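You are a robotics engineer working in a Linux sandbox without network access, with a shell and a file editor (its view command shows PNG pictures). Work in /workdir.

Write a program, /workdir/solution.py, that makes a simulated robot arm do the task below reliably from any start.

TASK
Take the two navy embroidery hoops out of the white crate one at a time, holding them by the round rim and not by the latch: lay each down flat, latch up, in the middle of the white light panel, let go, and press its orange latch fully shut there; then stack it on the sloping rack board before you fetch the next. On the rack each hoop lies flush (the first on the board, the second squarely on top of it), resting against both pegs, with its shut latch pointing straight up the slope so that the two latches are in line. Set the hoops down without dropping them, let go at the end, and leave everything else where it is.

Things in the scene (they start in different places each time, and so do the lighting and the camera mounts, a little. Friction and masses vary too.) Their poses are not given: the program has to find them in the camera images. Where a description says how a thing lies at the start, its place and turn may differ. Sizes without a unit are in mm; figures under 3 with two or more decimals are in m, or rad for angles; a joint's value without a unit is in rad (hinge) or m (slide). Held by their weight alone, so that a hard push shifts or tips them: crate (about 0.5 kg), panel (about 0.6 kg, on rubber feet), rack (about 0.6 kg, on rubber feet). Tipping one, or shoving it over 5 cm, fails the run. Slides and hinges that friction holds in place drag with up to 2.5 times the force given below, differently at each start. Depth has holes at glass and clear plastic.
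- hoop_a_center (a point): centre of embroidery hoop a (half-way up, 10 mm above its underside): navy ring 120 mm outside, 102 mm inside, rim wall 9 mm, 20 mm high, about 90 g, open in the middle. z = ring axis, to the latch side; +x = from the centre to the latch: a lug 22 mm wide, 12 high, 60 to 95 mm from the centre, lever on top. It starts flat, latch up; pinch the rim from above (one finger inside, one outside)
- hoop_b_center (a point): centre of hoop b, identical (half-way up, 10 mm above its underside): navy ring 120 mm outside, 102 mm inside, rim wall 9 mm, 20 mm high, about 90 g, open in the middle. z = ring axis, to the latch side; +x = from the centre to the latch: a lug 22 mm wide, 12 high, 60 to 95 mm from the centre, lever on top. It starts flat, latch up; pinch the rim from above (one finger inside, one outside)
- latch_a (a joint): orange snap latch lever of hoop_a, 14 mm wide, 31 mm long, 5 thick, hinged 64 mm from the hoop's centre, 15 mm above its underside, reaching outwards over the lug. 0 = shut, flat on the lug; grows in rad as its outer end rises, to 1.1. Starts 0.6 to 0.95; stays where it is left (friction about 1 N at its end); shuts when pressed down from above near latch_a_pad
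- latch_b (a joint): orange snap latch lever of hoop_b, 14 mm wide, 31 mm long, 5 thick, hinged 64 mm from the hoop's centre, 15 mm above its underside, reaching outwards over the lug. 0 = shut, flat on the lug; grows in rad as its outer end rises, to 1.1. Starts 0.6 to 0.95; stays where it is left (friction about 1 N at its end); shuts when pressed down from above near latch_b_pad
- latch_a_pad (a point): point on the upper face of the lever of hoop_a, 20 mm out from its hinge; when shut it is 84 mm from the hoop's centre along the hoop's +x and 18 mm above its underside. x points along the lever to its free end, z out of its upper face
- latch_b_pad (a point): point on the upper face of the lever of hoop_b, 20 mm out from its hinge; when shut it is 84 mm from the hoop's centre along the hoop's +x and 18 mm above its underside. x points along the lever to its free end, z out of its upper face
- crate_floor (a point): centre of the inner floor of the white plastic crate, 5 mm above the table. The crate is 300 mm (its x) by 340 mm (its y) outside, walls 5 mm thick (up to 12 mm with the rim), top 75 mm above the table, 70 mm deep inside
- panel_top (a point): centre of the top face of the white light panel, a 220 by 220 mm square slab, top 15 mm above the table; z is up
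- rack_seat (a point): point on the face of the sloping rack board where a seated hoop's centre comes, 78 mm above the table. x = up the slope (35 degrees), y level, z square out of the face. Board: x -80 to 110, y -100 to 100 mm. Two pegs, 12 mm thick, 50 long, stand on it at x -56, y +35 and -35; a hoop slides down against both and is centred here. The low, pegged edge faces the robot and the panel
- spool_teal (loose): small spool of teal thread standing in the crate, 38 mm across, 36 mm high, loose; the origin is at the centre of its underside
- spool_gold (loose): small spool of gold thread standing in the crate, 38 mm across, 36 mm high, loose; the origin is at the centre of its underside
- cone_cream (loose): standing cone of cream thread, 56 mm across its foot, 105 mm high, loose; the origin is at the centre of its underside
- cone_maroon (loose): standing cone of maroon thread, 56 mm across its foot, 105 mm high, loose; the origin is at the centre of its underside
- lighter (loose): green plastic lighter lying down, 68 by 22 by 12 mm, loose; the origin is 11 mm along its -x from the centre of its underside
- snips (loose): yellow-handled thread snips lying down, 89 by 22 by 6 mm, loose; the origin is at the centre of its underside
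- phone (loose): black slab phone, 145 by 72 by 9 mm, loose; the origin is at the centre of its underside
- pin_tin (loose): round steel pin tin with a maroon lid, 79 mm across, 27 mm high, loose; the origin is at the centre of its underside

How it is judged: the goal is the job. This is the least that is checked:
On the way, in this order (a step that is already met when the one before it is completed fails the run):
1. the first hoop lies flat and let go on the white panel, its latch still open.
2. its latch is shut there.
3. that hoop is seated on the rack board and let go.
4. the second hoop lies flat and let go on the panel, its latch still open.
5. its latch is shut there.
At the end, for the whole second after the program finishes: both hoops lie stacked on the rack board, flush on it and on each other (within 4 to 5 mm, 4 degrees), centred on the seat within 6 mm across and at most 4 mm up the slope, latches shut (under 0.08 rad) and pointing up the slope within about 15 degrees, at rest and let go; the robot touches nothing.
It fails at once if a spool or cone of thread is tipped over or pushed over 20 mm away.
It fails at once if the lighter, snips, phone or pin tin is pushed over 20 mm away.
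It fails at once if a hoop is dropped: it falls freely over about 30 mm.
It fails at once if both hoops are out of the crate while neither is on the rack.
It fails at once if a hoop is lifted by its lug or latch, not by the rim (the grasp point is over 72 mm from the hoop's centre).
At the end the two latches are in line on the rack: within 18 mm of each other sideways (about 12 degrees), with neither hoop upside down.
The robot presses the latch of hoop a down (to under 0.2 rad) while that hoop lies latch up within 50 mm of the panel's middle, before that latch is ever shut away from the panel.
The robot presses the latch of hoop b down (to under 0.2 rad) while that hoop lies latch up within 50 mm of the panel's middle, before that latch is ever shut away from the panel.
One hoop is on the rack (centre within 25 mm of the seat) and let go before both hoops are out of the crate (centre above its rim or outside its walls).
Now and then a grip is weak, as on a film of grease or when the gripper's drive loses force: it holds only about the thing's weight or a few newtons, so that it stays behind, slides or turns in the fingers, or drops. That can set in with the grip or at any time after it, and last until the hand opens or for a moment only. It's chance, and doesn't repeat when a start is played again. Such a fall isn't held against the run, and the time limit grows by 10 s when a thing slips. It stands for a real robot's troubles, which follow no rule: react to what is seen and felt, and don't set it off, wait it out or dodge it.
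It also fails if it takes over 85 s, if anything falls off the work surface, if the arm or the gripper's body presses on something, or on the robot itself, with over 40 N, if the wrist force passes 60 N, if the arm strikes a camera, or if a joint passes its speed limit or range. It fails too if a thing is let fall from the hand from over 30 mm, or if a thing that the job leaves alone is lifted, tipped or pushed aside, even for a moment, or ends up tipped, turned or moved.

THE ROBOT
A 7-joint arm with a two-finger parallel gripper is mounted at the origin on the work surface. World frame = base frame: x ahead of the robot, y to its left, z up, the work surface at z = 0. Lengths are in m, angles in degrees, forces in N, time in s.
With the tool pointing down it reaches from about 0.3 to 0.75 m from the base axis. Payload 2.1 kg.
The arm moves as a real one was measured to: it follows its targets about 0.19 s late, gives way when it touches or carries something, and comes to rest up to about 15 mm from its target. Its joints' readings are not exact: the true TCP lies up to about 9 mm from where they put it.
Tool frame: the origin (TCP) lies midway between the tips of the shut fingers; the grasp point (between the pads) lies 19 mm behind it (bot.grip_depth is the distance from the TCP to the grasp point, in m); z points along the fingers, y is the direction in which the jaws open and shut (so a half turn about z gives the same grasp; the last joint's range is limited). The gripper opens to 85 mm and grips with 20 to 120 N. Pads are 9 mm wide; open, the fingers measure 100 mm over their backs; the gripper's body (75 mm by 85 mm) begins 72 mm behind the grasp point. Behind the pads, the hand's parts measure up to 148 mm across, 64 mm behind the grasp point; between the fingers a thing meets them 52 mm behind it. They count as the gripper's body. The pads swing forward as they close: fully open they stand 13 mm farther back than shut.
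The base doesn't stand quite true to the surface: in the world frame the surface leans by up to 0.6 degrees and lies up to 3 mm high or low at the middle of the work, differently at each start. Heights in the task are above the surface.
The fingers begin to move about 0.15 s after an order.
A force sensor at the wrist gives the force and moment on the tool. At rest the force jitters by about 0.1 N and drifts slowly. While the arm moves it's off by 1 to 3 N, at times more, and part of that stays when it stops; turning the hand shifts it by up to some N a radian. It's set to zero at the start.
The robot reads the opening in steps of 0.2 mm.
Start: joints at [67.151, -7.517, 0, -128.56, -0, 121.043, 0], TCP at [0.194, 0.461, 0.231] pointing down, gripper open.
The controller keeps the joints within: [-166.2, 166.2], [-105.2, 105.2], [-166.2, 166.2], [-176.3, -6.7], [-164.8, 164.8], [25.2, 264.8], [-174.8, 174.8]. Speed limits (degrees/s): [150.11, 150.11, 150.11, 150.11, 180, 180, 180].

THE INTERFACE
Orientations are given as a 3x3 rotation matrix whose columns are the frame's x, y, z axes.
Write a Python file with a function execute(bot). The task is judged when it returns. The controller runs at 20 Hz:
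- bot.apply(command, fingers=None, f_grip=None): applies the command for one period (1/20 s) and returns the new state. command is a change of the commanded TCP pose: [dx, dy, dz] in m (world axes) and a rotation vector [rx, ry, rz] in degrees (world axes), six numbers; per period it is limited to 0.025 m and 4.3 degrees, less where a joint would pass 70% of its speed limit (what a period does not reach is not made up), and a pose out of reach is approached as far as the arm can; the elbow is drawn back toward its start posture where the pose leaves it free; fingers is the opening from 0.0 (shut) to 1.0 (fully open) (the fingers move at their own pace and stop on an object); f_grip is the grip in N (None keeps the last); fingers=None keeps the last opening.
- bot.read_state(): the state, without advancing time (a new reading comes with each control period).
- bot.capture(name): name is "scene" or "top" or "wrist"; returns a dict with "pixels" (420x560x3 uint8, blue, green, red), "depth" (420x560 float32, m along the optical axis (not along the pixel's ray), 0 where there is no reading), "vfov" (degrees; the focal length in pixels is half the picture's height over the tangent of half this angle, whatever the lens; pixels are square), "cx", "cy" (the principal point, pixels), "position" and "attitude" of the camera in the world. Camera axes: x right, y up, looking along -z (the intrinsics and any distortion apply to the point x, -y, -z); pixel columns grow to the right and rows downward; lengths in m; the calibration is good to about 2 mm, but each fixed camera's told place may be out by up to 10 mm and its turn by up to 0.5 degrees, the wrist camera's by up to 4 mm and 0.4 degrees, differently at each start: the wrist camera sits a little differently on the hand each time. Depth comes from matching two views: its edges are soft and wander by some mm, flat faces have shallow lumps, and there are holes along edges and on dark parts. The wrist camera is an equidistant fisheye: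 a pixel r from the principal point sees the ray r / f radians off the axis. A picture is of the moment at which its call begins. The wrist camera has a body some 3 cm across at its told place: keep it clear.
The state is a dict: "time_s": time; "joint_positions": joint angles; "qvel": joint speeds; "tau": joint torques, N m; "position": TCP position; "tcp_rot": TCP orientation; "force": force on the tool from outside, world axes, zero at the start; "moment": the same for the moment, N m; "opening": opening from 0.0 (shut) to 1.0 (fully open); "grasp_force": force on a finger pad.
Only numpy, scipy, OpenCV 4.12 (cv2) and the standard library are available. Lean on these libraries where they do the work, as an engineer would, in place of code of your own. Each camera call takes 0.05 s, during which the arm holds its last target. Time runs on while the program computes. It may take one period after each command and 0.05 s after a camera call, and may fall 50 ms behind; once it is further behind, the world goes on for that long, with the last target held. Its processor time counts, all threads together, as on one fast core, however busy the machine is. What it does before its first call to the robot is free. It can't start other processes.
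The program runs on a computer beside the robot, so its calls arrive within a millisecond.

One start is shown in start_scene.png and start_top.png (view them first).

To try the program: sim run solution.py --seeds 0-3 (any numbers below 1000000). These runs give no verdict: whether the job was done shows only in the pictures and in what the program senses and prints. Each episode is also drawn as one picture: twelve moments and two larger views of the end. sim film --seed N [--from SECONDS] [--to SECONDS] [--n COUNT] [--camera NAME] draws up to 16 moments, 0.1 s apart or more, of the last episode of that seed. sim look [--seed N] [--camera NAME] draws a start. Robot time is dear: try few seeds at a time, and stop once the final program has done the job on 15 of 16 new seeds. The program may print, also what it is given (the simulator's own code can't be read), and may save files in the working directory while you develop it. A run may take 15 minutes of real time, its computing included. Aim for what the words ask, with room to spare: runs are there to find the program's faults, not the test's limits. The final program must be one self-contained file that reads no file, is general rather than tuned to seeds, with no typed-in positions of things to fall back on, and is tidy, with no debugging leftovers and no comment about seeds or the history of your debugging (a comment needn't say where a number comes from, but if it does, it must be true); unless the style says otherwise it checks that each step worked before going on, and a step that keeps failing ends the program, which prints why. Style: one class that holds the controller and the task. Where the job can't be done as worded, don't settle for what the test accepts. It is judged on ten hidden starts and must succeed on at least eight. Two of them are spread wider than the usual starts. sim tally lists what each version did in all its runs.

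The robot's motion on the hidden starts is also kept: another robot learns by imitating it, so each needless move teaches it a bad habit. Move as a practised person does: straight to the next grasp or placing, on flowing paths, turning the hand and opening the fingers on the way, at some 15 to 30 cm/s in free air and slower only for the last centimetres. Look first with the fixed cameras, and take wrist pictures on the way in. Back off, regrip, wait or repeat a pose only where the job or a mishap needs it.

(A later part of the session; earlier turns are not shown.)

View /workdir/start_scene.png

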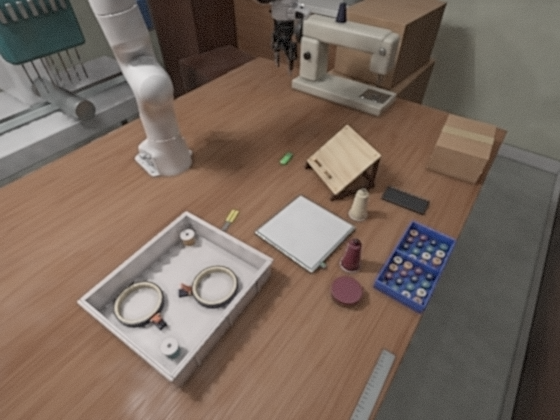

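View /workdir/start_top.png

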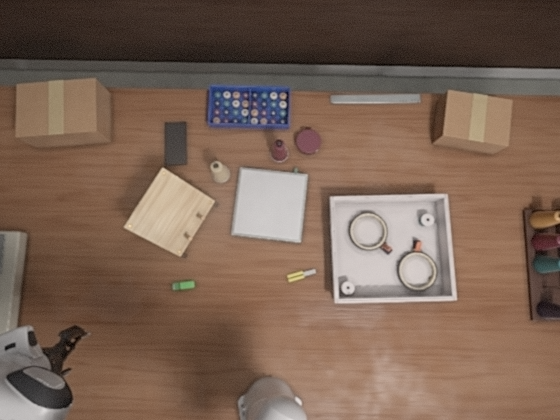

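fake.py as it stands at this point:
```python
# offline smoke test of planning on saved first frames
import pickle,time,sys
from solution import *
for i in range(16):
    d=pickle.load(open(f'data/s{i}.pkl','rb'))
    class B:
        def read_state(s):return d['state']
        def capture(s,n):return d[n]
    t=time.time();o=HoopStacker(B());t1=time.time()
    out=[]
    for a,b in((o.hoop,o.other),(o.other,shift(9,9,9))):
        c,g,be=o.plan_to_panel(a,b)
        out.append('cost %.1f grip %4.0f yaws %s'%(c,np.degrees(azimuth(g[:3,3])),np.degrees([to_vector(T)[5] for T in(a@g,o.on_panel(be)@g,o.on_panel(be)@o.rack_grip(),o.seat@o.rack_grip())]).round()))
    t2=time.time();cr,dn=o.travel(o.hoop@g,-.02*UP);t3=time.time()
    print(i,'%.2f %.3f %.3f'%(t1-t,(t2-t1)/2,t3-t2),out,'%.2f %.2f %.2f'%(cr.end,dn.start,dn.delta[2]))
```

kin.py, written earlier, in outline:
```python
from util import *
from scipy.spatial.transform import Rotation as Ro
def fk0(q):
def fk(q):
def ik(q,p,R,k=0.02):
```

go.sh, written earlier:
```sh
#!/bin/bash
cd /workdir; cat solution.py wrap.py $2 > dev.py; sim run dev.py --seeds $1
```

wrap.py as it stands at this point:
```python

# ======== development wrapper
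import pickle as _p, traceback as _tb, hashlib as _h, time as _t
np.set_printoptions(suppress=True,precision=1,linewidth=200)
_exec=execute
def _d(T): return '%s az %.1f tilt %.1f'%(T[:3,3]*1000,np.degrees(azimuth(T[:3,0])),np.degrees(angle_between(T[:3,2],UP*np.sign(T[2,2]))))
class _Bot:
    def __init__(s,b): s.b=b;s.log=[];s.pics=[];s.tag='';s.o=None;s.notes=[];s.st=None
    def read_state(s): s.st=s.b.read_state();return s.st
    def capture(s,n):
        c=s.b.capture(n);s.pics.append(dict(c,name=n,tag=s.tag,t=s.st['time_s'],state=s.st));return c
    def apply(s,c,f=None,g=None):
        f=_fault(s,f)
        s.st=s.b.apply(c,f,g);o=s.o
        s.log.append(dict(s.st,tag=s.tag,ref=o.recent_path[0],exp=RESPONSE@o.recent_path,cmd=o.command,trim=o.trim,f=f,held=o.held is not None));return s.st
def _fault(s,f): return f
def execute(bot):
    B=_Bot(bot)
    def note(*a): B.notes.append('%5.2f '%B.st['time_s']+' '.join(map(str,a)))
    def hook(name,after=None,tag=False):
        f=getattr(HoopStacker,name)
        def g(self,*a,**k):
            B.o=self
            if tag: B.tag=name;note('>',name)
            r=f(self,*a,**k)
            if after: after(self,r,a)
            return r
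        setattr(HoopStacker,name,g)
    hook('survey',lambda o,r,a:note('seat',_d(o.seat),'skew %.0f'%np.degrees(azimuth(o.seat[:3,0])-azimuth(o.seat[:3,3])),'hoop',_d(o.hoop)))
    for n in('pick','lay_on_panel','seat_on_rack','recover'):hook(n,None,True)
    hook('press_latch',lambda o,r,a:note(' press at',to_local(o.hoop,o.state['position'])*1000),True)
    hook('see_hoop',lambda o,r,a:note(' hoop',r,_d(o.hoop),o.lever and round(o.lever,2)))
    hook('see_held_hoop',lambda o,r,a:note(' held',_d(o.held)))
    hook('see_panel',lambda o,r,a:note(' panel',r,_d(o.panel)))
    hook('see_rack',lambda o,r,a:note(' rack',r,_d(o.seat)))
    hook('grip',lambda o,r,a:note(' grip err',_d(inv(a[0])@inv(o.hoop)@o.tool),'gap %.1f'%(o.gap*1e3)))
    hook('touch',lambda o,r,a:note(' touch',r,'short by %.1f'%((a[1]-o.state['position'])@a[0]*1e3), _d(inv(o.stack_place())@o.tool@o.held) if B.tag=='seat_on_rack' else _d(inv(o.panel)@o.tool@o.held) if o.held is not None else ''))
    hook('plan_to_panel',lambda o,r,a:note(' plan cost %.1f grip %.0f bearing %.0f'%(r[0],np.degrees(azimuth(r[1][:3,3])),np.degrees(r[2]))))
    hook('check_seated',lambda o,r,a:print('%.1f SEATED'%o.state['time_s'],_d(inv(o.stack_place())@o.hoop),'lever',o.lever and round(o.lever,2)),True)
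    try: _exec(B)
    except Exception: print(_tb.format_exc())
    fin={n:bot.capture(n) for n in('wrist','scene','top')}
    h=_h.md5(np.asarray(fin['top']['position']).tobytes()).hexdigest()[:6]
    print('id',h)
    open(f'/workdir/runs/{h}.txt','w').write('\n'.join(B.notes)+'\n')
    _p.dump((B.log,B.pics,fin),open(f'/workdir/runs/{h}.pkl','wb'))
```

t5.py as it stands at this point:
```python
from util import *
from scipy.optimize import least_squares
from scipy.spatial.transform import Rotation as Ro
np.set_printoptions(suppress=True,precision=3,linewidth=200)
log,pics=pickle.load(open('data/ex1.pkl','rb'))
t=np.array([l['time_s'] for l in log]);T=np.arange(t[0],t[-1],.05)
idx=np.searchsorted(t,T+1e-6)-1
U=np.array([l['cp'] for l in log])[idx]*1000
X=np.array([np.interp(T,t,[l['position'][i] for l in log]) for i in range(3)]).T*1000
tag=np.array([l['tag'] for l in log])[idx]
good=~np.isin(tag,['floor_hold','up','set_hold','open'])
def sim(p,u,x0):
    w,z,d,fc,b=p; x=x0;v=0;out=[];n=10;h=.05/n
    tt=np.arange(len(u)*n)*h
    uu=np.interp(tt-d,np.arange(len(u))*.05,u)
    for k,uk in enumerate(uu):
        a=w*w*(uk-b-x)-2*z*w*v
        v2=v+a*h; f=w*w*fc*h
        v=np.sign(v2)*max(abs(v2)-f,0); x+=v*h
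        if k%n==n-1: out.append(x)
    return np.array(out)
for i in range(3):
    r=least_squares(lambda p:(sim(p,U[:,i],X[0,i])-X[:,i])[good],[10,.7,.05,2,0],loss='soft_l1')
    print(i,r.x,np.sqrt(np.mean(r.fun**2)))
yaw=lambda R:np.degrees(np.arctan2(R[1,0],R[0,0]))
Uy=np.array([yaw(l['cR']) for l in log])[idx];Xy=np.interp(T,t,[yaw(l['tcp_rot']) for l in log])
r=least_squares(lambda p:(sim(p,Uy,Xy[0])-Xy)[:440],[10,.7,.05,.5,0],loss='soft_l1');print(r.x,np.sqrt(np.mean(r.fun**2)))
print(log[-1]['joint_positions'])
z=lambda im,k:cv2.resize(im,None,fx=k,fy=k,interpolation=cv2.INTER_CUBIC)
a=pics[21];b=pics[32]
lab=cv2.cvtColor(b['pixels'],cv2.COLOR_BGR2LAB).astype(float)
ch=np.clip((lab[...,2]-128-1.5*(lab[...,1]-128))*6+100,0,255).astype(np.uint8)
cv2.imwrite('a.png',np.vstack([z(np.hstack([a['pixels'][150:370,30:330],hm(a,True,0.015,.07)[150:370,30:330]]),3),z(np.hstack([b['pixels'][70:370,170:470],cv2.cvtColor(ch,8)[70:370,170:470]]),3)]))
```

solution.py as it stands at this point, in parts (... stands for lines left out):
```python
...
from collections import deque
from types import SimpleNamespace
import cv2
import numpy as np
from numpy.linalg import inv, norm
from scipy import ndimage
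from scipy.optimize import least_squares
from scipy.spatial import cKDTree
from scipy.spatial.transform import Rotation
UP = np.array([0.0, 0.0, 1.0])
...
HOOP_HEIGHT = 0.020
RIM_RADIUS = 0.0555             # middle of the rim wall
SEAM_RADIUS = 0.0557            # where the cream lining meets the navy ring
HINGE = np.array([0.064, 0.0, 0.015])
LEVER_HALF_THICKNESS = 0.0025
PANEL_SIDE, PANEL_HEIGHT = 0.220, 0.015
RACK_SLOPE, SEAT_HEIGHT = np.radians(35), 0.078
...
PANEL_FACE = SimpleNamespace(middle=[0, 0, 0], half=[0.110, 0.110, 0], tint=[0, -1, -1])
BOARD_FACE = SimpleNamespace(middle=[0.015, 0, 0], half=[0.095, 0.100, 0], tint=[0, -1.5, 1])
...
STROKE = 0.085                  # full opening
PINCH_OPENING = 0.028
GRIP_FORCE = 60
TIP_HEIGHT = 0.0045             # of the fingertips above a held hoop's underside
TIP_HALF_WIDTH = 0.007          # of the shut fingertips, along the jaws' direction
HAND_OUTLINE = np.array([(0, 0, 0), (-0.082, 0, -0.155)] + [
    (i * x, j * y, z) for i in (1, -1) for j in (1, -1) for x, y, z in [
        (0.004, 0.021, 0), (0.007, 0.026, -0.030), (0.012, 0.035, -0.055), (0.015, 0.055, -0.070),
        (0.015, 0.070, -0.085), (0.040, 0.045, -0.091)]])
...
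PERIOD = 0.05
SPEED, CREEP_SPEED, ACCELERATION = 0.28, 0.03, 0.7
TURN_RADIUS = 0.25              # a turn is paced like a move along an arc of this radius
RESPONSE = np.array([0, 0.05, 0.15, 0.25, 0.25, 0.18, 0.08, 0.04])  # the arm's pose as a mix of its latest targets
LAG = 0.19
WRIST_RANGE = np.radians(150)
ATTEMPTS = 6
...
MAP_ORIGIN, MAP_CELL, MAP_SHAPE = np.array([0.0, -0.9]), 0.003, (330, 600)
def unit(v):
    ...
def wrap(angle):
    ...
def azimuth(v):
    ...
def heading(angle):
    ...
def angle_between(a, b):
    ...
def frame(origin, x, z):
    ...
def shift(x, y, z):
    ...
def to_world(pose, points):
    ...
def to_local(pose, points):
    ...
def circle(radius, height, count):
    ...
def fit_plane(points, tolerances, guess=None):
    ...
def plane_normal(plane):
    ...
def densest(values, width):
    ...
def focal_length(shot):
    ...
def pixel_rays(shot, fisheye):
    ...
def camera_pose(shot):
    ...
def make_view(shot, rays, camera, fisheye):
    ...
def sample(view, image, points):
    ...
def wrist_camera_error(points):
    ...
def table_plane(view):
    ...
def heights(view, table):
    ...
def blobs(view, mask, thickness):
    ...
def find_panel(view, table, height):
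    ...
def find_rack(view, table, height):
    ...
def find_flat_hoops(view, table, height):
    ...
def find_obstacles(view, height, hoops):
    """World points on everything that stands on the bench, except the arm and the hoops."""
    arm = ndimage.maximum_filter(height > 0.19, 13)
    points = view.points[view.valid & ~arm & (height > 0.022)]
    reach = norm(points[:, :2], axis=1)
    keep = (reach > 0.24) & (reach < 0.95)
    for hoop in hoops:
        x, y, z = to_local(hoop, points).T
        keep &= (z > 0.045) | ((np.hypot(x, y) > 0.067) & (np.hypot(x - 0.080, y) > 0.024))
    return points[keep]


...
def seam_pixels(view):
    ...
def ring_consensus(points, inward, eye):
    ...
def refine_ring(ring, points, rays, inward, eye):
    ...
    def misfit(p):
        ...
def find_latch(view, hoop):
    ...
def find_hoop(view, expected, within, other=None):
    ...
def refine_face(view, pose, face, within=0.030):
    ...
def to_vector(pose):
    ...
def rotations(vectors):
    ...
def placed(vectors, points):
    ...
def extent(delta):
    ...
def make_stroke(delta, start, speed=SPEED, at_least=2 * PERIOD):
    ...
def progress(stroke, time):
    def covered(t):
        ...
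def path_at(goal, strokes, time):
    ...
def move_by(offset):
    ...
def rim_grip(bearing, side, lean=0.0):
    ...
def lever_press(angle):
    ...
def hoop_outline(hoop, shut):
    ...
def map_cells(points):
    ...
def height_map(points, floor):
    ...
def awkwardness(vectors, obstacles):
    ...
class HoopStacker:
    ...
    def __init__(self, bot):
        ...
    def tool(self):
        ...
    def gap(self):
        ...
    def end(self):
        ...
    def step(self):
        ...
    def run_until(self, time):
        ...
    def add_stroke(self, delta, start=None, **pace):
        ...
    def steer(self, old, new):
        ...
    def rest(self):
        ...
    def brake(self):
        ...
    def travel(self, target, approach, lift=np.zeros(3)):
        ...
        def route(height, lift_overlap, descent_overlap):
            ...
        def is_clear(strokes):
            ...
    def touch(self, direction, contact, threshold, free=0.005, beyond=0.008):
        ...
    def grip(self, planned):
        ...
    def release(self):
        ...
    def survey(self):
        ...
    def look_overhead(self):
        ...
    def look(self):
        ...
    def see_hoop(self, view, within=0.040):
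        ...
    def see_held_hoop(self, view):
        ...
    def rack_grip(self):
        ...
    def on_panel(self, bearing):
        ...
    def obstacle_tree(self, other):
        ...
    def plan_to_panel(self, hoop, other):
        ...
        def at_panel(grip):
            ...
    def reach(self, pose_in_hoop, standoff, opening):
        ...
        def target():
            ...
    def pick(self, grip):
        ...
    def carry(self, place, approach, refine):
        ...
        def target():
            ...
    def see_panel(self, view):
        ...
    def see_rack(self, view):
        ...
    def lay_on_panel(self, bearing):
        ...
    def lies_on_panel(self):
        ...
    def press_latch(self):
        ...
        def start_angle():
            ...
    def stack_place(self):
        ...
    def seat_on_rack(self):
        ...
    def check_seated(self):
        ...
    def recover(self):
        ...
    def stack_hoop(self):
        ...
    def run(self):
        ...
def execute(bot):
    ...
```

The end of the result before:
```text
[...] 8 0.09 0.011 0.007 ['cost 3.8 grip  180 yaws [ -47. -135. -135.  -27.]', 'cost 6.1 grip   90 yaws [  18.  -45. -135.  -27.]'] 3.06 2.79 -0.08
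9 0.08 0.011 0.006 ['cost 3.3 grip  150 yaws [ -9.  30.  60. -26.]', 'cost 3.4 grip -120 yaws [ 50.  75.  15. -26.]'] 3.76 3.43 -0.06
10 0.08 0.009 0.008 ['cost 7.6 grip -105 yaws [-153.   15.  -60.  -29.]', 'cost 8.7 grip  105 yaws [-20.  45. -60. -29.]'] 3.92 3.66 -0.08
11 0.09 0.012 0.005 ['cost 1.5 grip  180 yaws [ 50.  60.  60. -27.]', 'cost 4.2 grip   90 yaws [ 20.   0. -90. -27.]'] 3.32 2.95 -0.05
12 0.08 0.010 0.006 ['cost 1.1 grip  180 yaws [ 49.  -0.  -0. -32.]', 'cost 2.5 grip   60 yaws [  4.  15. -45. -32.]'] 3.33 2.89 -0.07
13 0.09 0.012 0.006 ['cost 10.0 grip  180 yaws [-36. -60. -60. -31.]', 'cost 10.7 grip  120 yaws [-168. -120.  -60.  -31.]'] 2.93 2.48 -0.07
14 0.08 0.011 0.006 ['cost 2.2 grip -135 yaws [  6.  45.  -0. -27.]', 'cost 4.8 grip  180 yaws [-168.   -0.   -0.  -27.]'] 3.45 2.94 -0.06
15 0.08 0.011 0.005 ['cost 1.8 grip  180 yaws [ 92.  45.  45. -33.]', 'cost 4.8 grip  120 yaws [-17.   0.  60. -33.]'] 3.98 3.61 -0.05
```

```bash
cd /workdir; sed -i 's/~arm & (height > 0.022)\]/~arm \& (cv2.medianBlur(height, 3) > 0.024)]/' solution.py; OMP_NUM_THREADS=1 python3 fake.py; ./go.sh 0; cat runs/d8777f.txt
```

```text
0 0.16 0.011 0.005 ['cost 0.7 grip  180 yaws [ 72.  15.  15. -24.]', 'cost 1.9 grip  150 yaws [  6. -30.   0. -24.]'] 3.72 3.49 -0.03
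1 0.08 0.012 0.004 ['cost 1.6 grip -150 yaws [ 74.  30.   0. -38.]', 'cost 1.6 grip  165 yaws [ 56. -15.   0. -38.]'] 3.69 3.36 -0.04
2 0.07 0.009 0.005 ['cost 2.2 grip -165 yaws [-114.  -60.  -75.  -31.]', 'cost 2.9 grip   60 yaws [-31.  -0. -60. -31.]'] 3.35 2.83 -0.07
3 0.07 0.011 0.007 ['cost 4.4 grip  135 yaws [118.   0.  45. -25.]', 'cost 5.0 grip -120 yaws [-127.  -30.  -90.  -25.]'] 3.59 3.31 -0.09
4 0.07 0.010 0.005 ['cost 1.8 grip  180 yaws [114.  30.  30. -29.]', 'cost 1.8 grip  150 yaws [ 27. -30.  -0. -29.]'] 3.47 3.24 -0.03
5 0.07 0.011 0.005 ['cost 1.7 grip  150 yaws [ 20. -30.   0. -25.]', 'cost 2.0 grip -150 yaws [104.  45.  15. -25.]'] 3.18 2.78 -0.06
6 0.07 0.011 0.006 ['cost 0.5 grip  180 yaws [-11. -30. -30. -37.]', 'cost 1.7 grip -165 yaws [ 88.  15.  -0. -37.]'] 3.62 3.19 -0.07
7 0.07 0.010 0.007 ['cost 0.8 grip  180 yaws [-70. -45. -45. -35.]', 'cost 2.4 grip   60 yaws [ 17.  15. -45. -35.]'] 3.22 2.95 -0.08
8 0.08 0.010 0.007 ['cost 0.6 grip  180 yaws [-47. -30. -30. -27.]', 'cost 2.7 grip   60 yaws [-12.  15. -45. -27.]'] 3.06 2.77 -0.09
9 0.08 0.011 0.006 ['cost 1.7 grip  150 yaws [ -9. -30.   0. -26.]', 'cost 2.2 grip -120 yaws [ 50.  45. -15. -26.]'] 3.76 3.43 -0.06
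10 0.07 0.009 0.006 ['cost 3.6 grip   60 yaws [-65.  15. -45. -29.]', 'cost 4.0 grip  -60 yaws [ 72. -30.  30. -29.]'] 4.32 3.91 -0.06
11 0.08 0.011 0.005 ['cost 0.5 grip  180 yaws [ 50.  -0.  -0. -27.]', 'cost 2.6 grip   60 yaws [-10.  15. -45. -27.]'] 3.22 2.81 -0.06
12 0.07 0.010 0.006 ['cost 1.1 grip  180 yaws [ 49.  -0.  -0. -32.]', 'cost 2.5 grip   60 yaws [  4.  15. -45. -32.]'] 3.33 2.89 -0.07
13 0.08 0.012 0.005 ['cost 0.5 grip  180 yaws [-36. -30. -30. -31.]', 'cost 2.8 grip  150 yaws [-138.  -90.  -60.  -31.]'] 2.77 2.34 -0.07
14 0.08 0.014 0.005 ['cost 1.9 grip  150 yaws [-69. -60. -30. -27.]', 'cost 2.8 grip  180 yaws [-168. -105. -105.  -27.]'] 3.45 2.94 -0.06
15 0.08 0.013 0.006 ['cost 1.3 grip  180 yaws [ 92.  15.  15. -33.]', 'cost 2.7 grip   60 yaws [103.  60.  -0. -33.]'] 4.69 4.28 -0.06
seed 0: stopped at 48.71 s: the program stopped with an error, or used up its computing time (48.71 s, 0.06 s of it while the program computed)
  peaks (forces smoothed over 0.04 s; joint_speed as a share of its limit): {'wrist_N': 27.01, 'joint_speed': 0.58}
  printed:
    Traceback (most recent call last):
      File "/workdir/dev.py", line 971, in execute
        _p.dump((B.log,B.pics,fin),open(f'/workdir/runs/{h}.pkl','wb'))
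        ~~~~~~~^^^^^^^^^^^^^^^^^^^^^^^^^^^^^^^^^^^^^^^^^^^^^^^^^^^^^^^^
    OSError: [Errno 27] File too large
    7.8 s, hoop 1: the hand ran into something
    7.9 s, hoop 1: the hand ran into something
    15.7 s, hoop 1: something was in the way
    18.9 SEATED [ 2.2 -2.6 -0.7] az 1.1 tilt 0.7 lever 0.1
    33.5 s, hoop 2: the hoop is not seated squarely
    35.9 s, hoop 2: the fingers could not get down around the rim
    38.7 s, hoop 2: the fingers could not get down around the rim
    41.4 s, hoop 2: the fingers could not get down around the rim
    44.9 s, hoop 2: something was in the way
    48.2 SEATED [ 0.3 -0.  -1. ] az 1.1 tilt 0.7 lever 0.11
    Both hoops are stacked on the rack.
    id d8777f
seed 0 drawn, picture: /workdir/pics/film_18_0.png
1 run
 0.00  plan cost 0.7 grip 180 bearing 105
 0.00  plan cost 2.0 grip 150 bearing 90
 0.00 seat [425.1 422.4  90.6] az 65.7 tilt 35.9 skew 21 hoop [ 429. -369.   12.] az 162.1 tilt 0.4
 0.00  plan cost 0.7 grip 180 bearing 105
 0.00 > pick
 3.21  hoop True [ 429.7 -380.5    9.8] az 161.2 tilt 1.0 0.89
 3.66  hoop True [ 426.  -382.     9.1] az 163.1 tilt 1.4 0.95
 5.31  grip err [ 1.2  0.6 -0.9] az -0.2 tilt 0.1 gap 4.2
 5.31 > lay_on_panel
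 6.76  held [ -2.7 -54.7   6.8] az -90.7 tilt 0.7
 6.76  panel True [585.4  99.7  20.4] az 3.2 tilt 0.6
 7.36  held [ -2.7 -54.7   6.8] az -90.6 tilt 0.7
 7.36  panel True [590.2 102.4  21.5] az 2.9 tilt 0.8
 7.81 > recover
 7.86 > recover
 8.31  plan cost 1.0 grip 180 bearing 105
 8.31 > lay_on_panel
 8.31  held [ -2.8 -54.6   6.7] az -90.7 tilt 0.6
 8.31  panel True [591.6 104.1  21. ] az 3.0 tilt 0.8
 8.51  held [ -2.8 -54.6   6.7] az -90.7 tilt 0.7
 8.51  panel True [591.5 106.3  21. ] az 2.9 tilt 0.8
 9.51  touch True short by -0.4 [-6.5 -0.  -0.2] az 102.1 tilt 0.9
 9.71 > press_latch
10.06  hoop True [586.8 106.3  20.3] az 104.7 tilt 0.8 0.94
10.46  hoop True [588.4 106.9  21. ] az 104.8 tilt 0.3 0.92
11.51  touch True short by -0.0 
11.51  press at [78.3  6.1 17.5]
11.51 > pick
11.86  hoop True [589.7 109.2  21.9] az 104.8 tilt 0.4 None
12.36  hoop True [587.7 107.2  21. ] az 103.5 tilt 0.3 0.07
13.66  grip err [ 2.9 -0.8  0.4] az -0.1 tilt 0.1 gap 4.4
13.66 > seat_on_rack
14.66  held [ -4.1 -54.5   4.9] az -90.0 tilt 1.4
14.66  rack True [417.4 415.7  83. ] az 67.3 tilt 35.1
15.41  held [ -4.1 -54.5   4.8] az -90.4 tilt 1.5
15.41  rack True [420.4 418.3  85.7] az 67.0 tilt 35.0
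15.71 > recover
16.16 > seat_on_rack
16.16  held [ -4.8 -54.6   4.1] az -89.8 tilt 3.7
16.16  rack True [422.1 423.5  85.2] az 66.3 tilt 34.9
16.66  held [ -5.9 -54.5   4.3] az -90.7 tilt 4.1
16.66  rack True [421.7 423.6  85.4] az 66.0 tilt 34.9
17.56  touch True short by -2.2 [ 3.5 -3.6 -2.8] az -0.1 tilt 0.8
18.21  touch True short by 2.5 [ 2.5 -4.9 -2.1] az 0.1 tilt 0.5
18.91 > check_seated
18.91  rack True [422.8 424.3  83.8] az 65.9 tilt 34.8
18.91  hoop True [426.1 425.2  84.5] az 67.2 tilt 34.4 0.1
18.91  plan cost 1.8 grip 150 bearing 90
18.91 > pick
21.26  hoop True [ 539.3 -283.3   11.3] az 128.1 tilt 0.2 0.86
21.71  hoop True [ 536.5 -284.8    9.7] az 129.0 tilt 0.9 0.89
22.51  grip err [5.8 3.6 4. ] az -0.9 tilt 0.5 gap 4.8
22.51 > lay_on_panel
23.96  held [ -5.8 -54.6   1.6] az -120.7 tilt 1.4
23.96  panel True [583.7 104.5  20. ] az 3.7 tilt 0.6
24.46  held [ -5.8 -54.6   1.7] az -120.5 tilt 1.4
24.46  panel True [588.2 103.9  21.4] az 3.4 tilt 0.6
25.26  touch True short by -0.3 [ 1.  -5.  -0.7] az 85.9 tilt 0.5
25.46 > press_latch
25.86  hoop True [589.4  99.3  20.7] az 89.5 tilt 0.3 0.91
26.31  hoop True [592.5 103.3  21.4] az 89.0 tilt 0.1 0.88
27.36  touch True short by -0.4 
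27.36  press at [78.9  0.5 17.1]
27.36 > pick
27.71  hoop True [592.9 105.5  21.5] az 87.0 tilt 0.5 0.03
28.11  hoop True [591.1 104.5  21. ] az 85.6 tilt 0.1 0.07
29.51  grip err [ 0.8 -0.9 -1.5] az -0.1 tilt 0.5 gap 4.4
29.51 > seat_on_rack
30.51  held [ -2.4 -54.4   6.7] az -90.1 tilt 1.2
30.51  rack True [420.5 423.5  83.4] az 66.3 tilt 35.3
31.26  held [ -2.4 -54.5   6.7] az -90.2 tilt 1.2
31.26  rack True [424.4 425.6  85.8] az 66.3 tilt 35.0
31.96  touch True short by -1.7 [ 4.  -3.6 -1.7] az -0.1 tilt 0.2
32.76  touch True short by 1.7 [ 1.7 -6.1 -1.2] az 0.1 tilt 0.9
33.46 > check_seated
33.46  rack True [424.  425.4  84.1] az 65.7 tilt 35.0
33.46  hoop True [420.  415.7 100.1] az 72.4 tilt 34.4 0.12
33.46 > recover
33.96  hoop True [420.  415.7 100.8] az 72.3 tilt 34.5 0.1
33.96 > pick
34.26  hoop True [419.8 415.8 100.9] az 72.1 tilt 34.5 0.09
34.36  hoop True [419.9 415.8 100.9] az 72.4 tilt 34.5 0.09
35.91 > recover
36.36  hoop True [420.2 416.2 100.3] az 72.6 tilt 34.5 0.11
36.36 > pick
36.91  hoop True [420.7 416.4 105.1] az 73.2 tilt 31.1 0.11
37.11  hoop True [420.9 415.8 101.1] az 73.6 tilt 34.7 0.09
38.66 > recover
39.11  hoop True [420.4 416.1 100.3] az 73.8 tilt 34.4 0.12
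39.11 > pick
39.66  hoop True [420.6 417.2 106.5] az 75.1 tilt 30.6 0.12
39.86  hoop True [418.2 416.3 104.7] az 78.0 tilt 32.2 0.08
41.41 > recover
41.86  hoop True [420.7 416.3 100.7] az 73.6 tilt 34.5 0.12
41.86 > pick
42.36  hoop True [420.9 417.3 105.2] az 75.3 tilt 31.6 0.14
42.56  hoop True [415.3 417.9 107. ] az 79.8 tilt 29.4 0.1
43.71  grip err [ 0.9 -0.1  2.9] az 0.2 tilt 0.3 gap 3.8
43.71 > seat_on_rack
43.81  held [  2.9 -55.9   6.7] az -88.9 tilt 5.9
43.81  rack True [425.9 426.8  85.8] az 66.5 tilt 35.2
44.56  held [  3.2 -55.4   8.7] az -88.3 tilt 3.9
44.56  rack True [426.3 427.6  87. ] az 66.5 tilt 35.3
44.91 > recover
45.36 > seat_on_rack
45.36  held [  1.1 -55.   10.6] az -89.1 tilt 1.5
45.36  rack True [425.  426.2  85.4] az 66.2 tilt 35.1
45.86  held [  0.3 -54.9  11. ] az -90.1 tilt 1.4
45.86  rack True [425.5 427.3  86.4] az 66.5 tilt 35.1
46.66  touch True short by -1.5 [ 2.8  2.3 -1.7] az 0.1 tilt 0.3
47.46  touch True short by -1.0 [-1.  -1.1 -1.9] az 0.2 tilt 0.6
48.21 > check_seated
48.21  rack True [425.8 427.4  84.7] az 66.1 tilt 34.9
48.21  hoop True [421.2 417.9 100.5] az 67.5 tilt 34.5 0.11
```

View /workdir/pics/film_18_0.png

```bash
cd /workdir; ls -la runs; python3 - <<'E'
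import pickle,io
s=open('wrap.py').read()
s=s.replace("""    _p.dump((B.log,B.pics,fin),open(f'/workdir/runs/{h}.pkl','wb'))""","""    _p.dump((B.log,fin),open(f'/workdir/runs/{h}.pkl','wb'))
    for k in range(0,len(B.pics),12): _p.dump(B.pics[k:k+12],open(f'/workdir/runs/{h}_{k//12}.pics','wb'))""").replace("    print('id',h)","    print('id',h)\n    import glob,os\n    for f in glob.glob(f'/workdir/runs/{h}_*'): os.remove(f)")
open('wrap.py','w').write(s)
class U(pickle._Unpickler): pass
u=U(open('runs/d8777f.pkl','rb'))
try: u.load()
except Exception as e: print(repr(e)[:80])
log=[v for v in u.memo.values() if isinstance(v,list) and v and isinstance(v[0],dict) and 'ref' in v[0]][0]
pickle.dump((log,None),open('runs/first.pkl','wb'))
E
cat > plot.py <<'E'
import sys,pickle,cv2,numpy as np
from solution import to_vector,frame
log,_=pickle.load(open(f'runs/{sys.argv[1]}.pkl','rb'))
t0,t1=(float(sys.argv[2]),float(sys.argv[3])) if len(sys.argv)>2 else (0,99)
L=[l for l in log if t0<=l['time_s']<=t1];t=np.array([l['time_s'] for l in L])
g=lambda k:np.array([l[k] for l in L])
V=np.array([to_vector(frame(l['position'],l['tcp_rot'][:,0],l['tcp_rot'][:,2])) for l in L])
F=g('force');F=F-np.array([np.median(F[max(0,i-25):i+1],0) for i in range(len(F))])*0
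rows=[('z mm (exp, meas)',np.c_[g('exp')[:,2],V[:,2]]*1e3,(0,200),50),('meas-exp mm',(V-g('exp'))[:,:3]*1e3,(-15,15),5),('trim mm',g('trim')[:,:3]*1e3,(-25,25),5),('meas-exp deg',np.degrees(V-g('exp'))[:,3:],(-3,3),1),('force',F,(-25,25),5),('speed cm/s, gap mm, grip/2',np.c_[np.r_[0,np.linalg.norm(np.diff(V[:,:3],axis=0),axis=1)/np.diff(t)]*100,g('opening')*85,g('grasp_force')/2],(0,40),10)]
W,H=1900,230;ims=[]
for n,Y,(lo,hi),st in rows:
    im=np.full((H,W,3),255,np.uint8);X=lambda x:(x-t[0])/(t[-1]-t[0])*(W-1);Yp=lambda y:(hi-y)/(hi-lo)*(H-1)
    for y in np.arange(lo,hi+.1,st): cv2.line(im,(0,int(Yp(y))),(W,int(Yp(y))),(120,)*3 if y==0 else (220,)*3);cv2.putText(im,'%g'%y,(0,int(Yp(y))),0,.4,(0,0,0))
    for x in range(int(t[0]),int(t[-1])+1): cv2.line(im,(int(X(x)),0),(int(X(x)),H),(220,)*3);cv2.putText(im,str(x),(int(X(x)),H-3),0,.4,(0,0,0))
    for j in range(Y.shape[1]): cv2.polylines(im,[np.c_[X(t),Yp(Y[:,j])].astype(np.int32)],False,[(0,0,255),(0,160,0),(255,0,0)][j],1,cv2.LINE_AA)
    cv2.putText(im,n,(40,14),0,.5,(0,0,0));im[-1]=0;ims.append(im)
cv2.imwrite('p.png',np.vstack(ims))
E
python3 plot.py first 0 23
```

View /workdir/p.png

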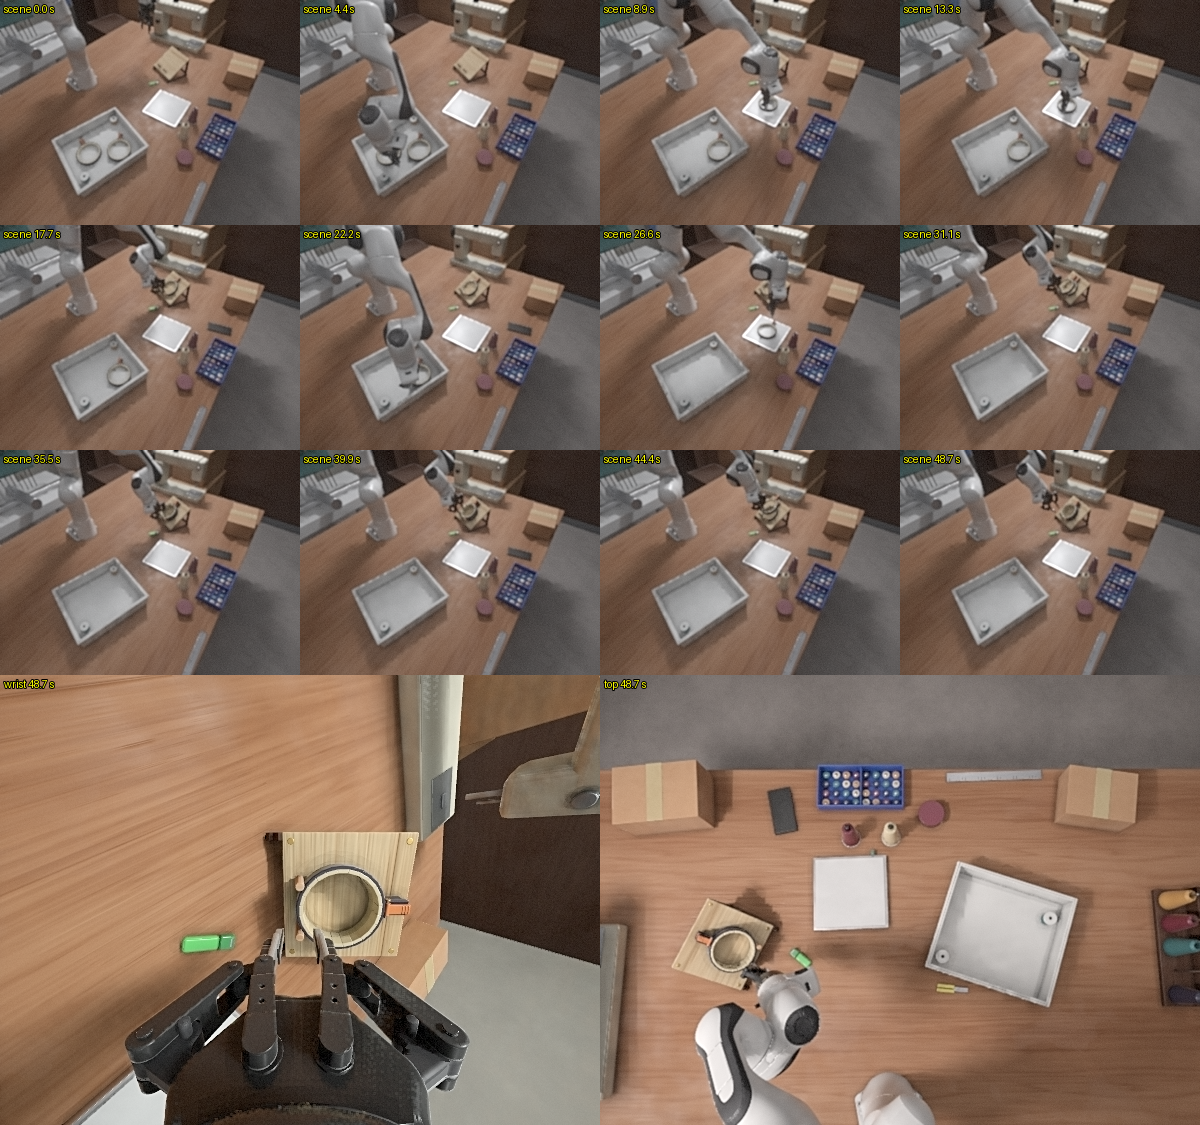

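```text
total 65552
drwxr-xr-x 2 agent agent     4096 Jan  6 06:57 .
drwxr-xr-x 5 agent agent     4096 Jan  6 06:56 ..
-rw-r--r-- 1 agent agent 67108864 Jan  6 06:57 d8777f.pkl
-rw-r--r-- 1 agent agent     5218 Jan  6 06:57 d8777f.txt
EOFError()
```

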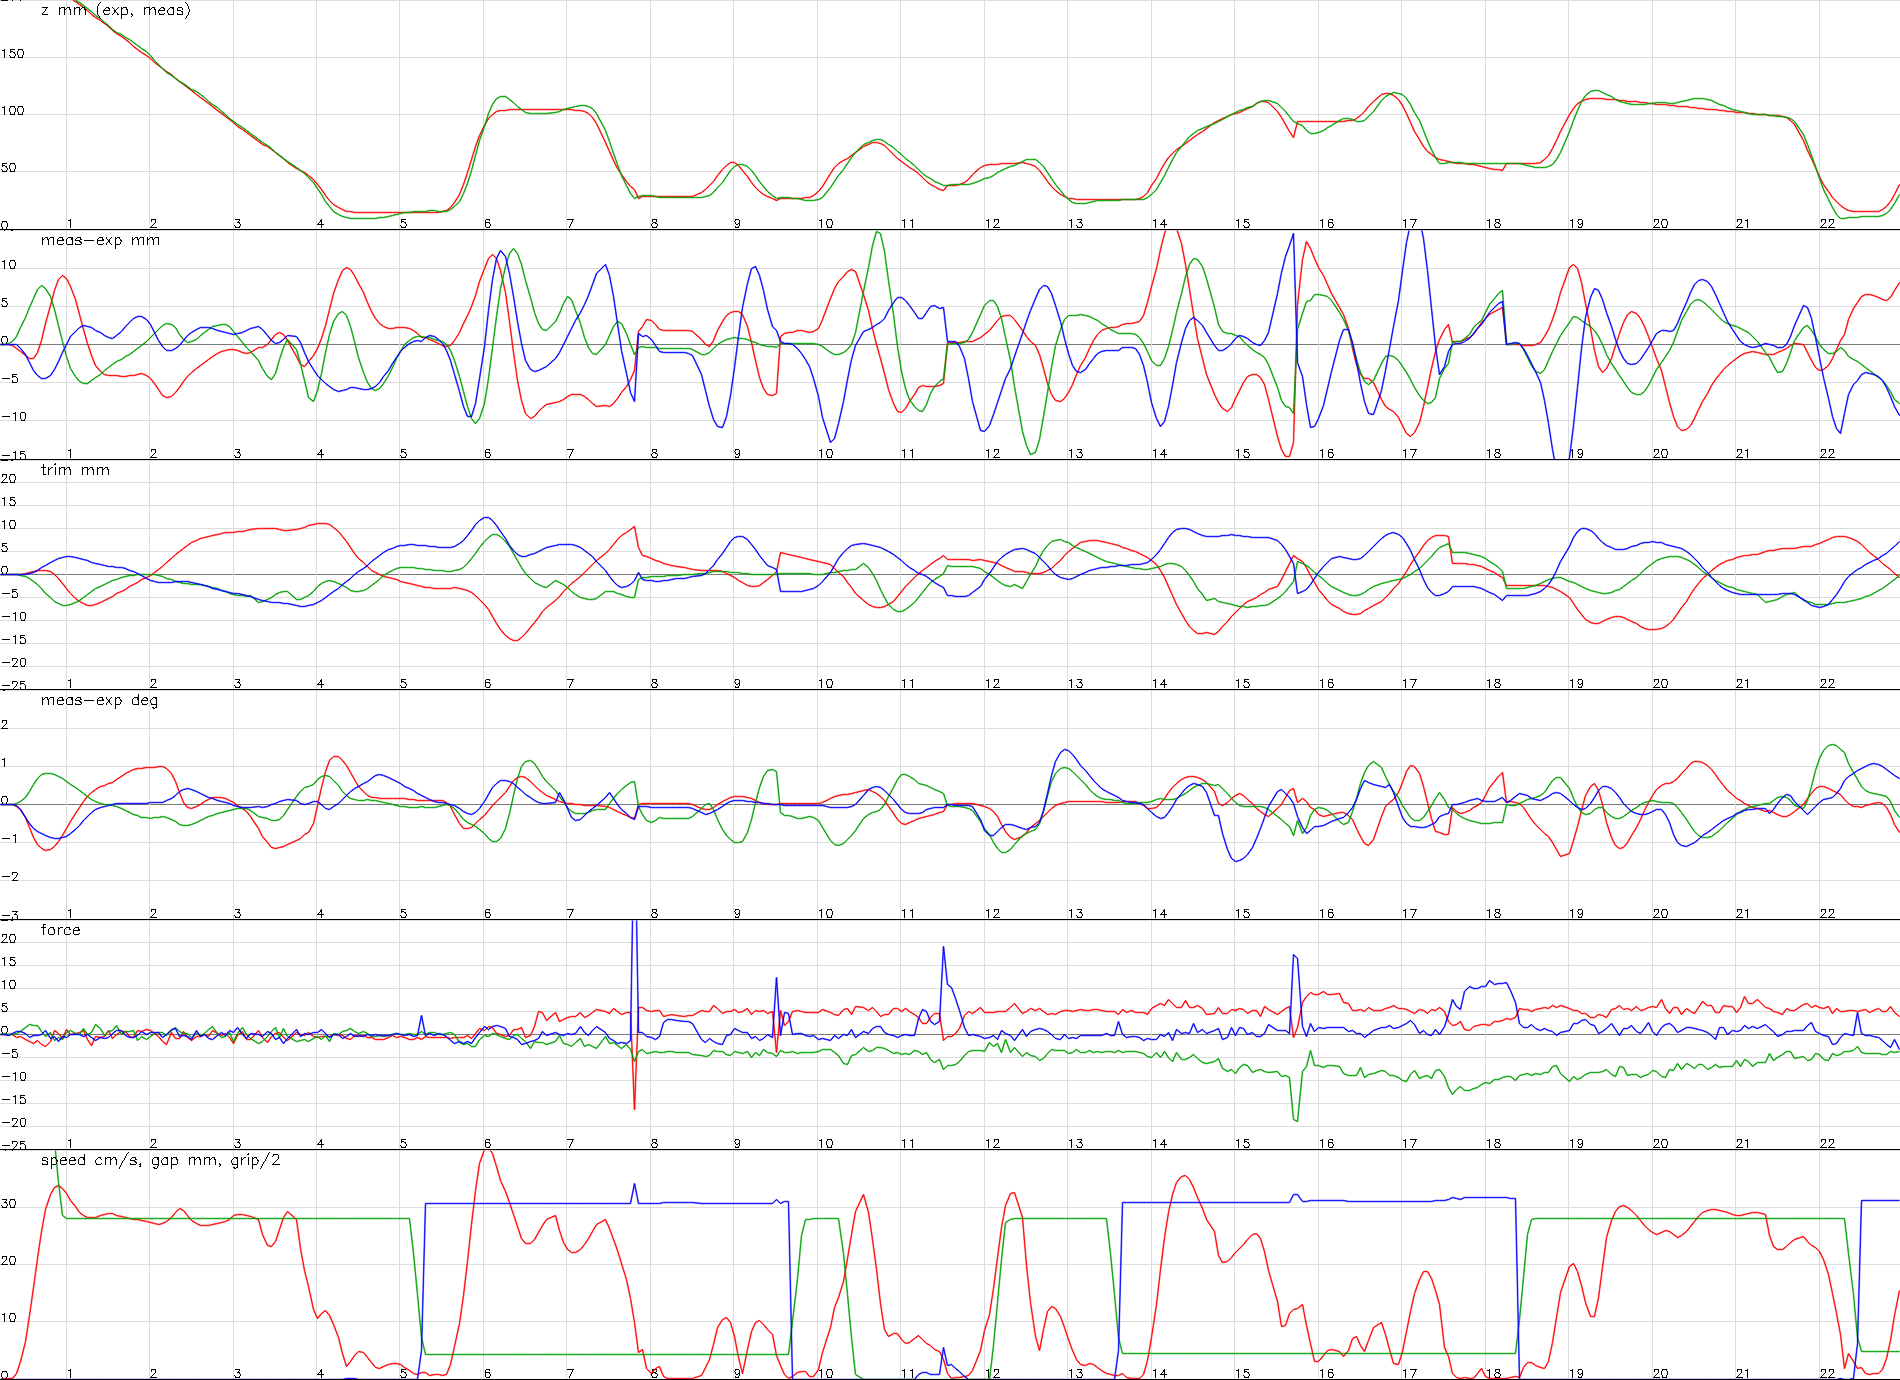

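```bash
cd /workdir; rm runs/d8777f.pkl; cat > ident.py <<'E'
from kin import *
import solution as S, sys
from scipy.optimize import least_squares
from scipy.signal import savgol_filter
from scipy.interpolate import CubicSpline
np.set_printoptions(precision=3)
def prep(log,cp,cR,bad):
    t=np.array([l['time_s'] for l in log]);q=np.radians([l['joint_positions'] for l in log]);qd=np.radians([l['qvel'] for l in log])
    F=np.array([l['force'] for l in log])
    T=np.arange(t[0],t[-1],.05);idx=np.searchsorted(t,T+1e-3)-1
    cs=CubicSpline(t,q);Q=cs(T);V=CubicSpline(t,qd)(T);Ac=savgol_filter(V,5,2,deriv=1,delta=.05,axis=0)
    out=dict(Q=Q,V=V,A=Ac,J=[],E=[],Jp=[])
    for k in range(len(T)):
        Tm,J=fk(Q[k]);_,Z,O=fk0(Q[k]);out['J'].append(J)
        pts=[(O[3],3),(O[5],5),(Tm[:3,3]-Tm[:3,2]*.15,7)]
        out['Jp'].append([np.cross(Z,p-O).T*(np.arange(7)<n) for p,n in pts])
        out['E'].append([np.r_[cp[idx[max(k-d,0)]]-Tm[:3,3],Ro.from_matrix(cR[idx[max(k-d,0)]]@Tm[:3,:3].T).as_rotvec()] for d in range(6)])
    out['ok']=~bad[idx]
    return {k:np.array(v) for k,v in out.items()}
D=[]
D.append(prep(log,[l['cp'] for l in log],[l['cR'] for l in log],np.array([l['tag'] in('floor_hold','up','set_hold','open') for l in log])))
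for n in sys.argv[1:]:
    L,_=pickle.load(open(f'runs/{n}.pkl','rb'))
    if n=='first': L=[l for l in L if l['time_s']<33]
    F=np.array([l['force'] for l in L]);from scipy import ndimage as ni
    bad=ni.maximum_filter1d(abs(F[:,2]-np.median(F[:,2]))>3.5,7)
    D.append(prep(L,[l['cmd'][:3] for l in L],[S.rotations(l['cmd']).as_matrix() for l in L],bad))
X={k:np.concatenate([d[k] for d in D]) for k in D[0]}
m=X['ok']&(np.linalg.norm(X['V'],axis=1)>.05);X={k:v[m] for k,v in X.items()};print(m.sum())
J=X['J'];Jt=J.transpose(0,2,1)
Jf=J.copy();zt=np.array([fk(q)[0][:3,2] for q in X['Q']])
W=np.array([1,1,1,.25,.25,.25])*1000
names=dict(Kq=[40,30,50,25,35,25,10],Dq=[4,6,5,5,3,2,1],Kx=[400,15],Dx=[37,2],m=[3,3,2],arm=[.3]*7,F=[.5]*7,b=[0.01]*7,d=[1.5],off=[.19],gz=[.01])
p0=np.concatenate(list(names.values())).astype(float);sl={};i=0
for k,v in names.items(): sl[k]=slice(i,i+len(v));i+=len(v)
def res(p,prior=True):
    P={k:p[s] for k,s in sl.items()}
    Jf=J.copy();Jf[:,:3]+=np.cross(J[:,3:].transpose(0,2,1),-P['off']*zt[:,None]).transpose(0,2,1);Jft=Jf.transpose(0,2,1)
    K=np.diag(P['Kq'])+Jft@(np.repeat(P['Kx'],3)[:,None]*Jf);Dm=np.diag(P['Dq'])+Jft@(np.repeat(P['Dx'],3)[:,None]*Jf)
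    M=np.diag(P['arm'])+np.einsum('k,nkij,nkil->njl',P['m'],X['Jp'],X['Jp'])
    tau=(M@X['A'][...,None]+Dm@X['V'][...,None])[...,0]+P['F']*np.tanh(X['V']/.02)+P['b']+P['gz']*X['Jp'][:,2,2]
    e=(J@np.linalg.solve(K,tau[...,None]))[...,0]
    d=P['d'][0];E=CubicSpline(np.arange(6),X['E'],axis=1)(d)
    r=(e-E)*W
    return np.r_[r.ravel(),(p-p0)/np.maximum(abs(p0),.5)*8] if prior else r
print('init',res(p0,False).std(0))
r=least_squares(res,p0,loss='soft_l1',f_scale=1.5,x_scale=np.maximum(abs(p0),.5),max_nfev=30)
for k,s in sl.items():print(k,r.x[s])
print(res(r.x,False).std(0))
pickle.dump({k:r.x[s] for k,s in sl.items()},open('data/model.pkl','wb'))
E
python3 ident.py first
```

```text
872
init [3.397 2.59  2.708 2.125 1.916 2.695]
Kq [39.532 30.72  61.877 20.236 22.771 14.241  4.749]
Dq [4.967 6.57  4.84  4.306 2.049 1.209 0.508]
Kx [221.908   7.615]
Dx [15.606  0.868]
m [3.122 2.545 0.704]
arm [-0.083  0.165  0.241  0.005 -0.084 -0.013 -0.015]
F [0.383 0.772 0.447 0.669 0.56  0.337 0.212]
b [-0.015 -0.11  -0.063 -0.314  0.082 -0.076 -0.023]
d [1.64]
off [0.185]
gz [1.11]
[1.786 1.987 1.709 1.456 1.163 1.151]
```

```bash
cd /workdir; python3 - <<'E'
s=open('ident.py').read()
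s=s[:s.index('names=dict')]+'''
full=dict(Kq=[40,30,50,25,25,15,5],Dq=[5,6,5,5,2,1.2,.5],Kx=[220,8],Dx=[16,1],m=[3,3,0.01],arm=[.05]*7,F=[.5]*7,b=[0.01]*7,d=[1.5],gz=[1.])
def fit(fix):
  names={k:v for k,v in full.items() if k not in fix}
  p0=np.concatenate(list(names.values())).astype(float);sl={};i=0
  for k,v in names.items(): sl[k]=slice(i,i+len(v));i+=len(v)
  lo=np.full(len(p0),-np.inf)
  for k in('arm','m'):
    if k in sl: lo[sl[k]]=0.005
  Jf=J.copy();Jf[:,:3]+=np.cross(J[:,3:].transpose(0,2,1),-.19*zt[:,None]).transpose(0,2,1);Jft=Jf.transpose(0,2,1)
  JJ=np.einsum('nkij,nkil->nkjl',X['Jp'],X['Jp']);ES=CubicSpline(np.arange(6),X['E'],axis=1)
  def res(p,prior=True):
    P={k:p[s] for k,s in sl.items()};P.update({k:np.array(v) for k,v in fix.items()})
    K=np.diag(P['Kq'])+Jft@(np.repeat(P['Kx'],3)[:,None]*Jf);Dm=np.diag(P['Dq'])+Jft@(np.repeat(P['Dx'],3)[:,None]*Jf)
    M=np.diag(P['arm'])+np.einsum('k,nkjl->njl',P['m'],JJ)
    tau=(M@X['A'][...,None]+Dm@X['V'][...,None])[...,0]+P['F']*np.tanh(X['V']/.015)+P['b']+P['gz']*X['Jp'][:,2,2]
    r=((J@np.linalg.solve(K,tau[...,None]))[...,0]-ES(P['d'][0]))*W
    return np.r_[r.ravel(),(p-p0)/np.maximum(abs(p0),.5)*8] if prior else r
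  r=least_squares(res,p0,loss='soft_l1',f_scale=1.5,x_scale=np.maximum(abs(p0),.5),max_nfev=30,bounds=(lo,np.inf))
  print(list(fix),res(r.x,False).std(0));print('  ',*[f'{k} {r.x[s]}' for k,s in sl.items()])
  P={k:r.x[s] for k,s in sl.items()};P.update({k:np.array(v) for k,v in fix.items()});return P
pickle.dump(fit({}),open('data/model.pkl','wb'))
fit(dict(Kx=[0,0],Dx=[0,0]))
fit(dict(Kx=[0,0],Dx=[0,0],arm=[0]*7,gz=[0]))
'''
open('ident.py','w').write(s)
E
python3 ident.py first
```

```text
872
[] [1.784 1.993 1.72  1.437 1.146 1.109]
   Kq [43.542 29.421 49.118 20.198 22.314 13.214  5.02 ] Dq [5.7   6.32  4.116 4.369 2.078 1.171 0.547] Kx [204.394   6.763] Dx [14.372  0.798] m [3.683 2.514 0.557] arm [0.005 0.093 0.104 0.028 0.005 0.005 0.005] F [0.413 0.727 0.358 0.62  0.512 0.301 0.199] b [-0.001 -0.047 -0.067 -0.353  0.08  -0.082 -0.023] d [1.586] gz [1.151]
['Kx', 'Dx'] [4.53  2.734 3.081 1.968 1.698 1.81 ]
   Kq [20.202 43.682 69.385  5.65  32.685 13.229  9.195] Dq [1.155 5.338 3.561 0.682 1.645 1.309 0.54 ] m [2.326 0.005 0.005] arm [0.005 0.005 0.259 0.03  0.005 0.046 0.005] F [-0.003  0.099 -0.064  0.013  0.466  0.194  0.16 ] b [-0.036 -0.241  0.101 -0.095  0.038 -0.102 -0.008] d [2.586] gz [0.212]
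['Kx', 'Dx', 'arm', 'gz'] [4.582 2.797 3.091 2.04  1.687 1.839]
   Kq [18.385 30.495 49.934 31.196 31.285 15.294  5.786] Dq [0.927 3.538 2.246 3.54  1.409 1.413 0.305] m [0.433 0.045 0.121] F [-0.001  0.07  -0.047  0.078  0.437  0.221  0.1  ] b [-0.044 -0.244  0.117 -0.04   0.017 -0.088 -0.001] d [2.706]
```

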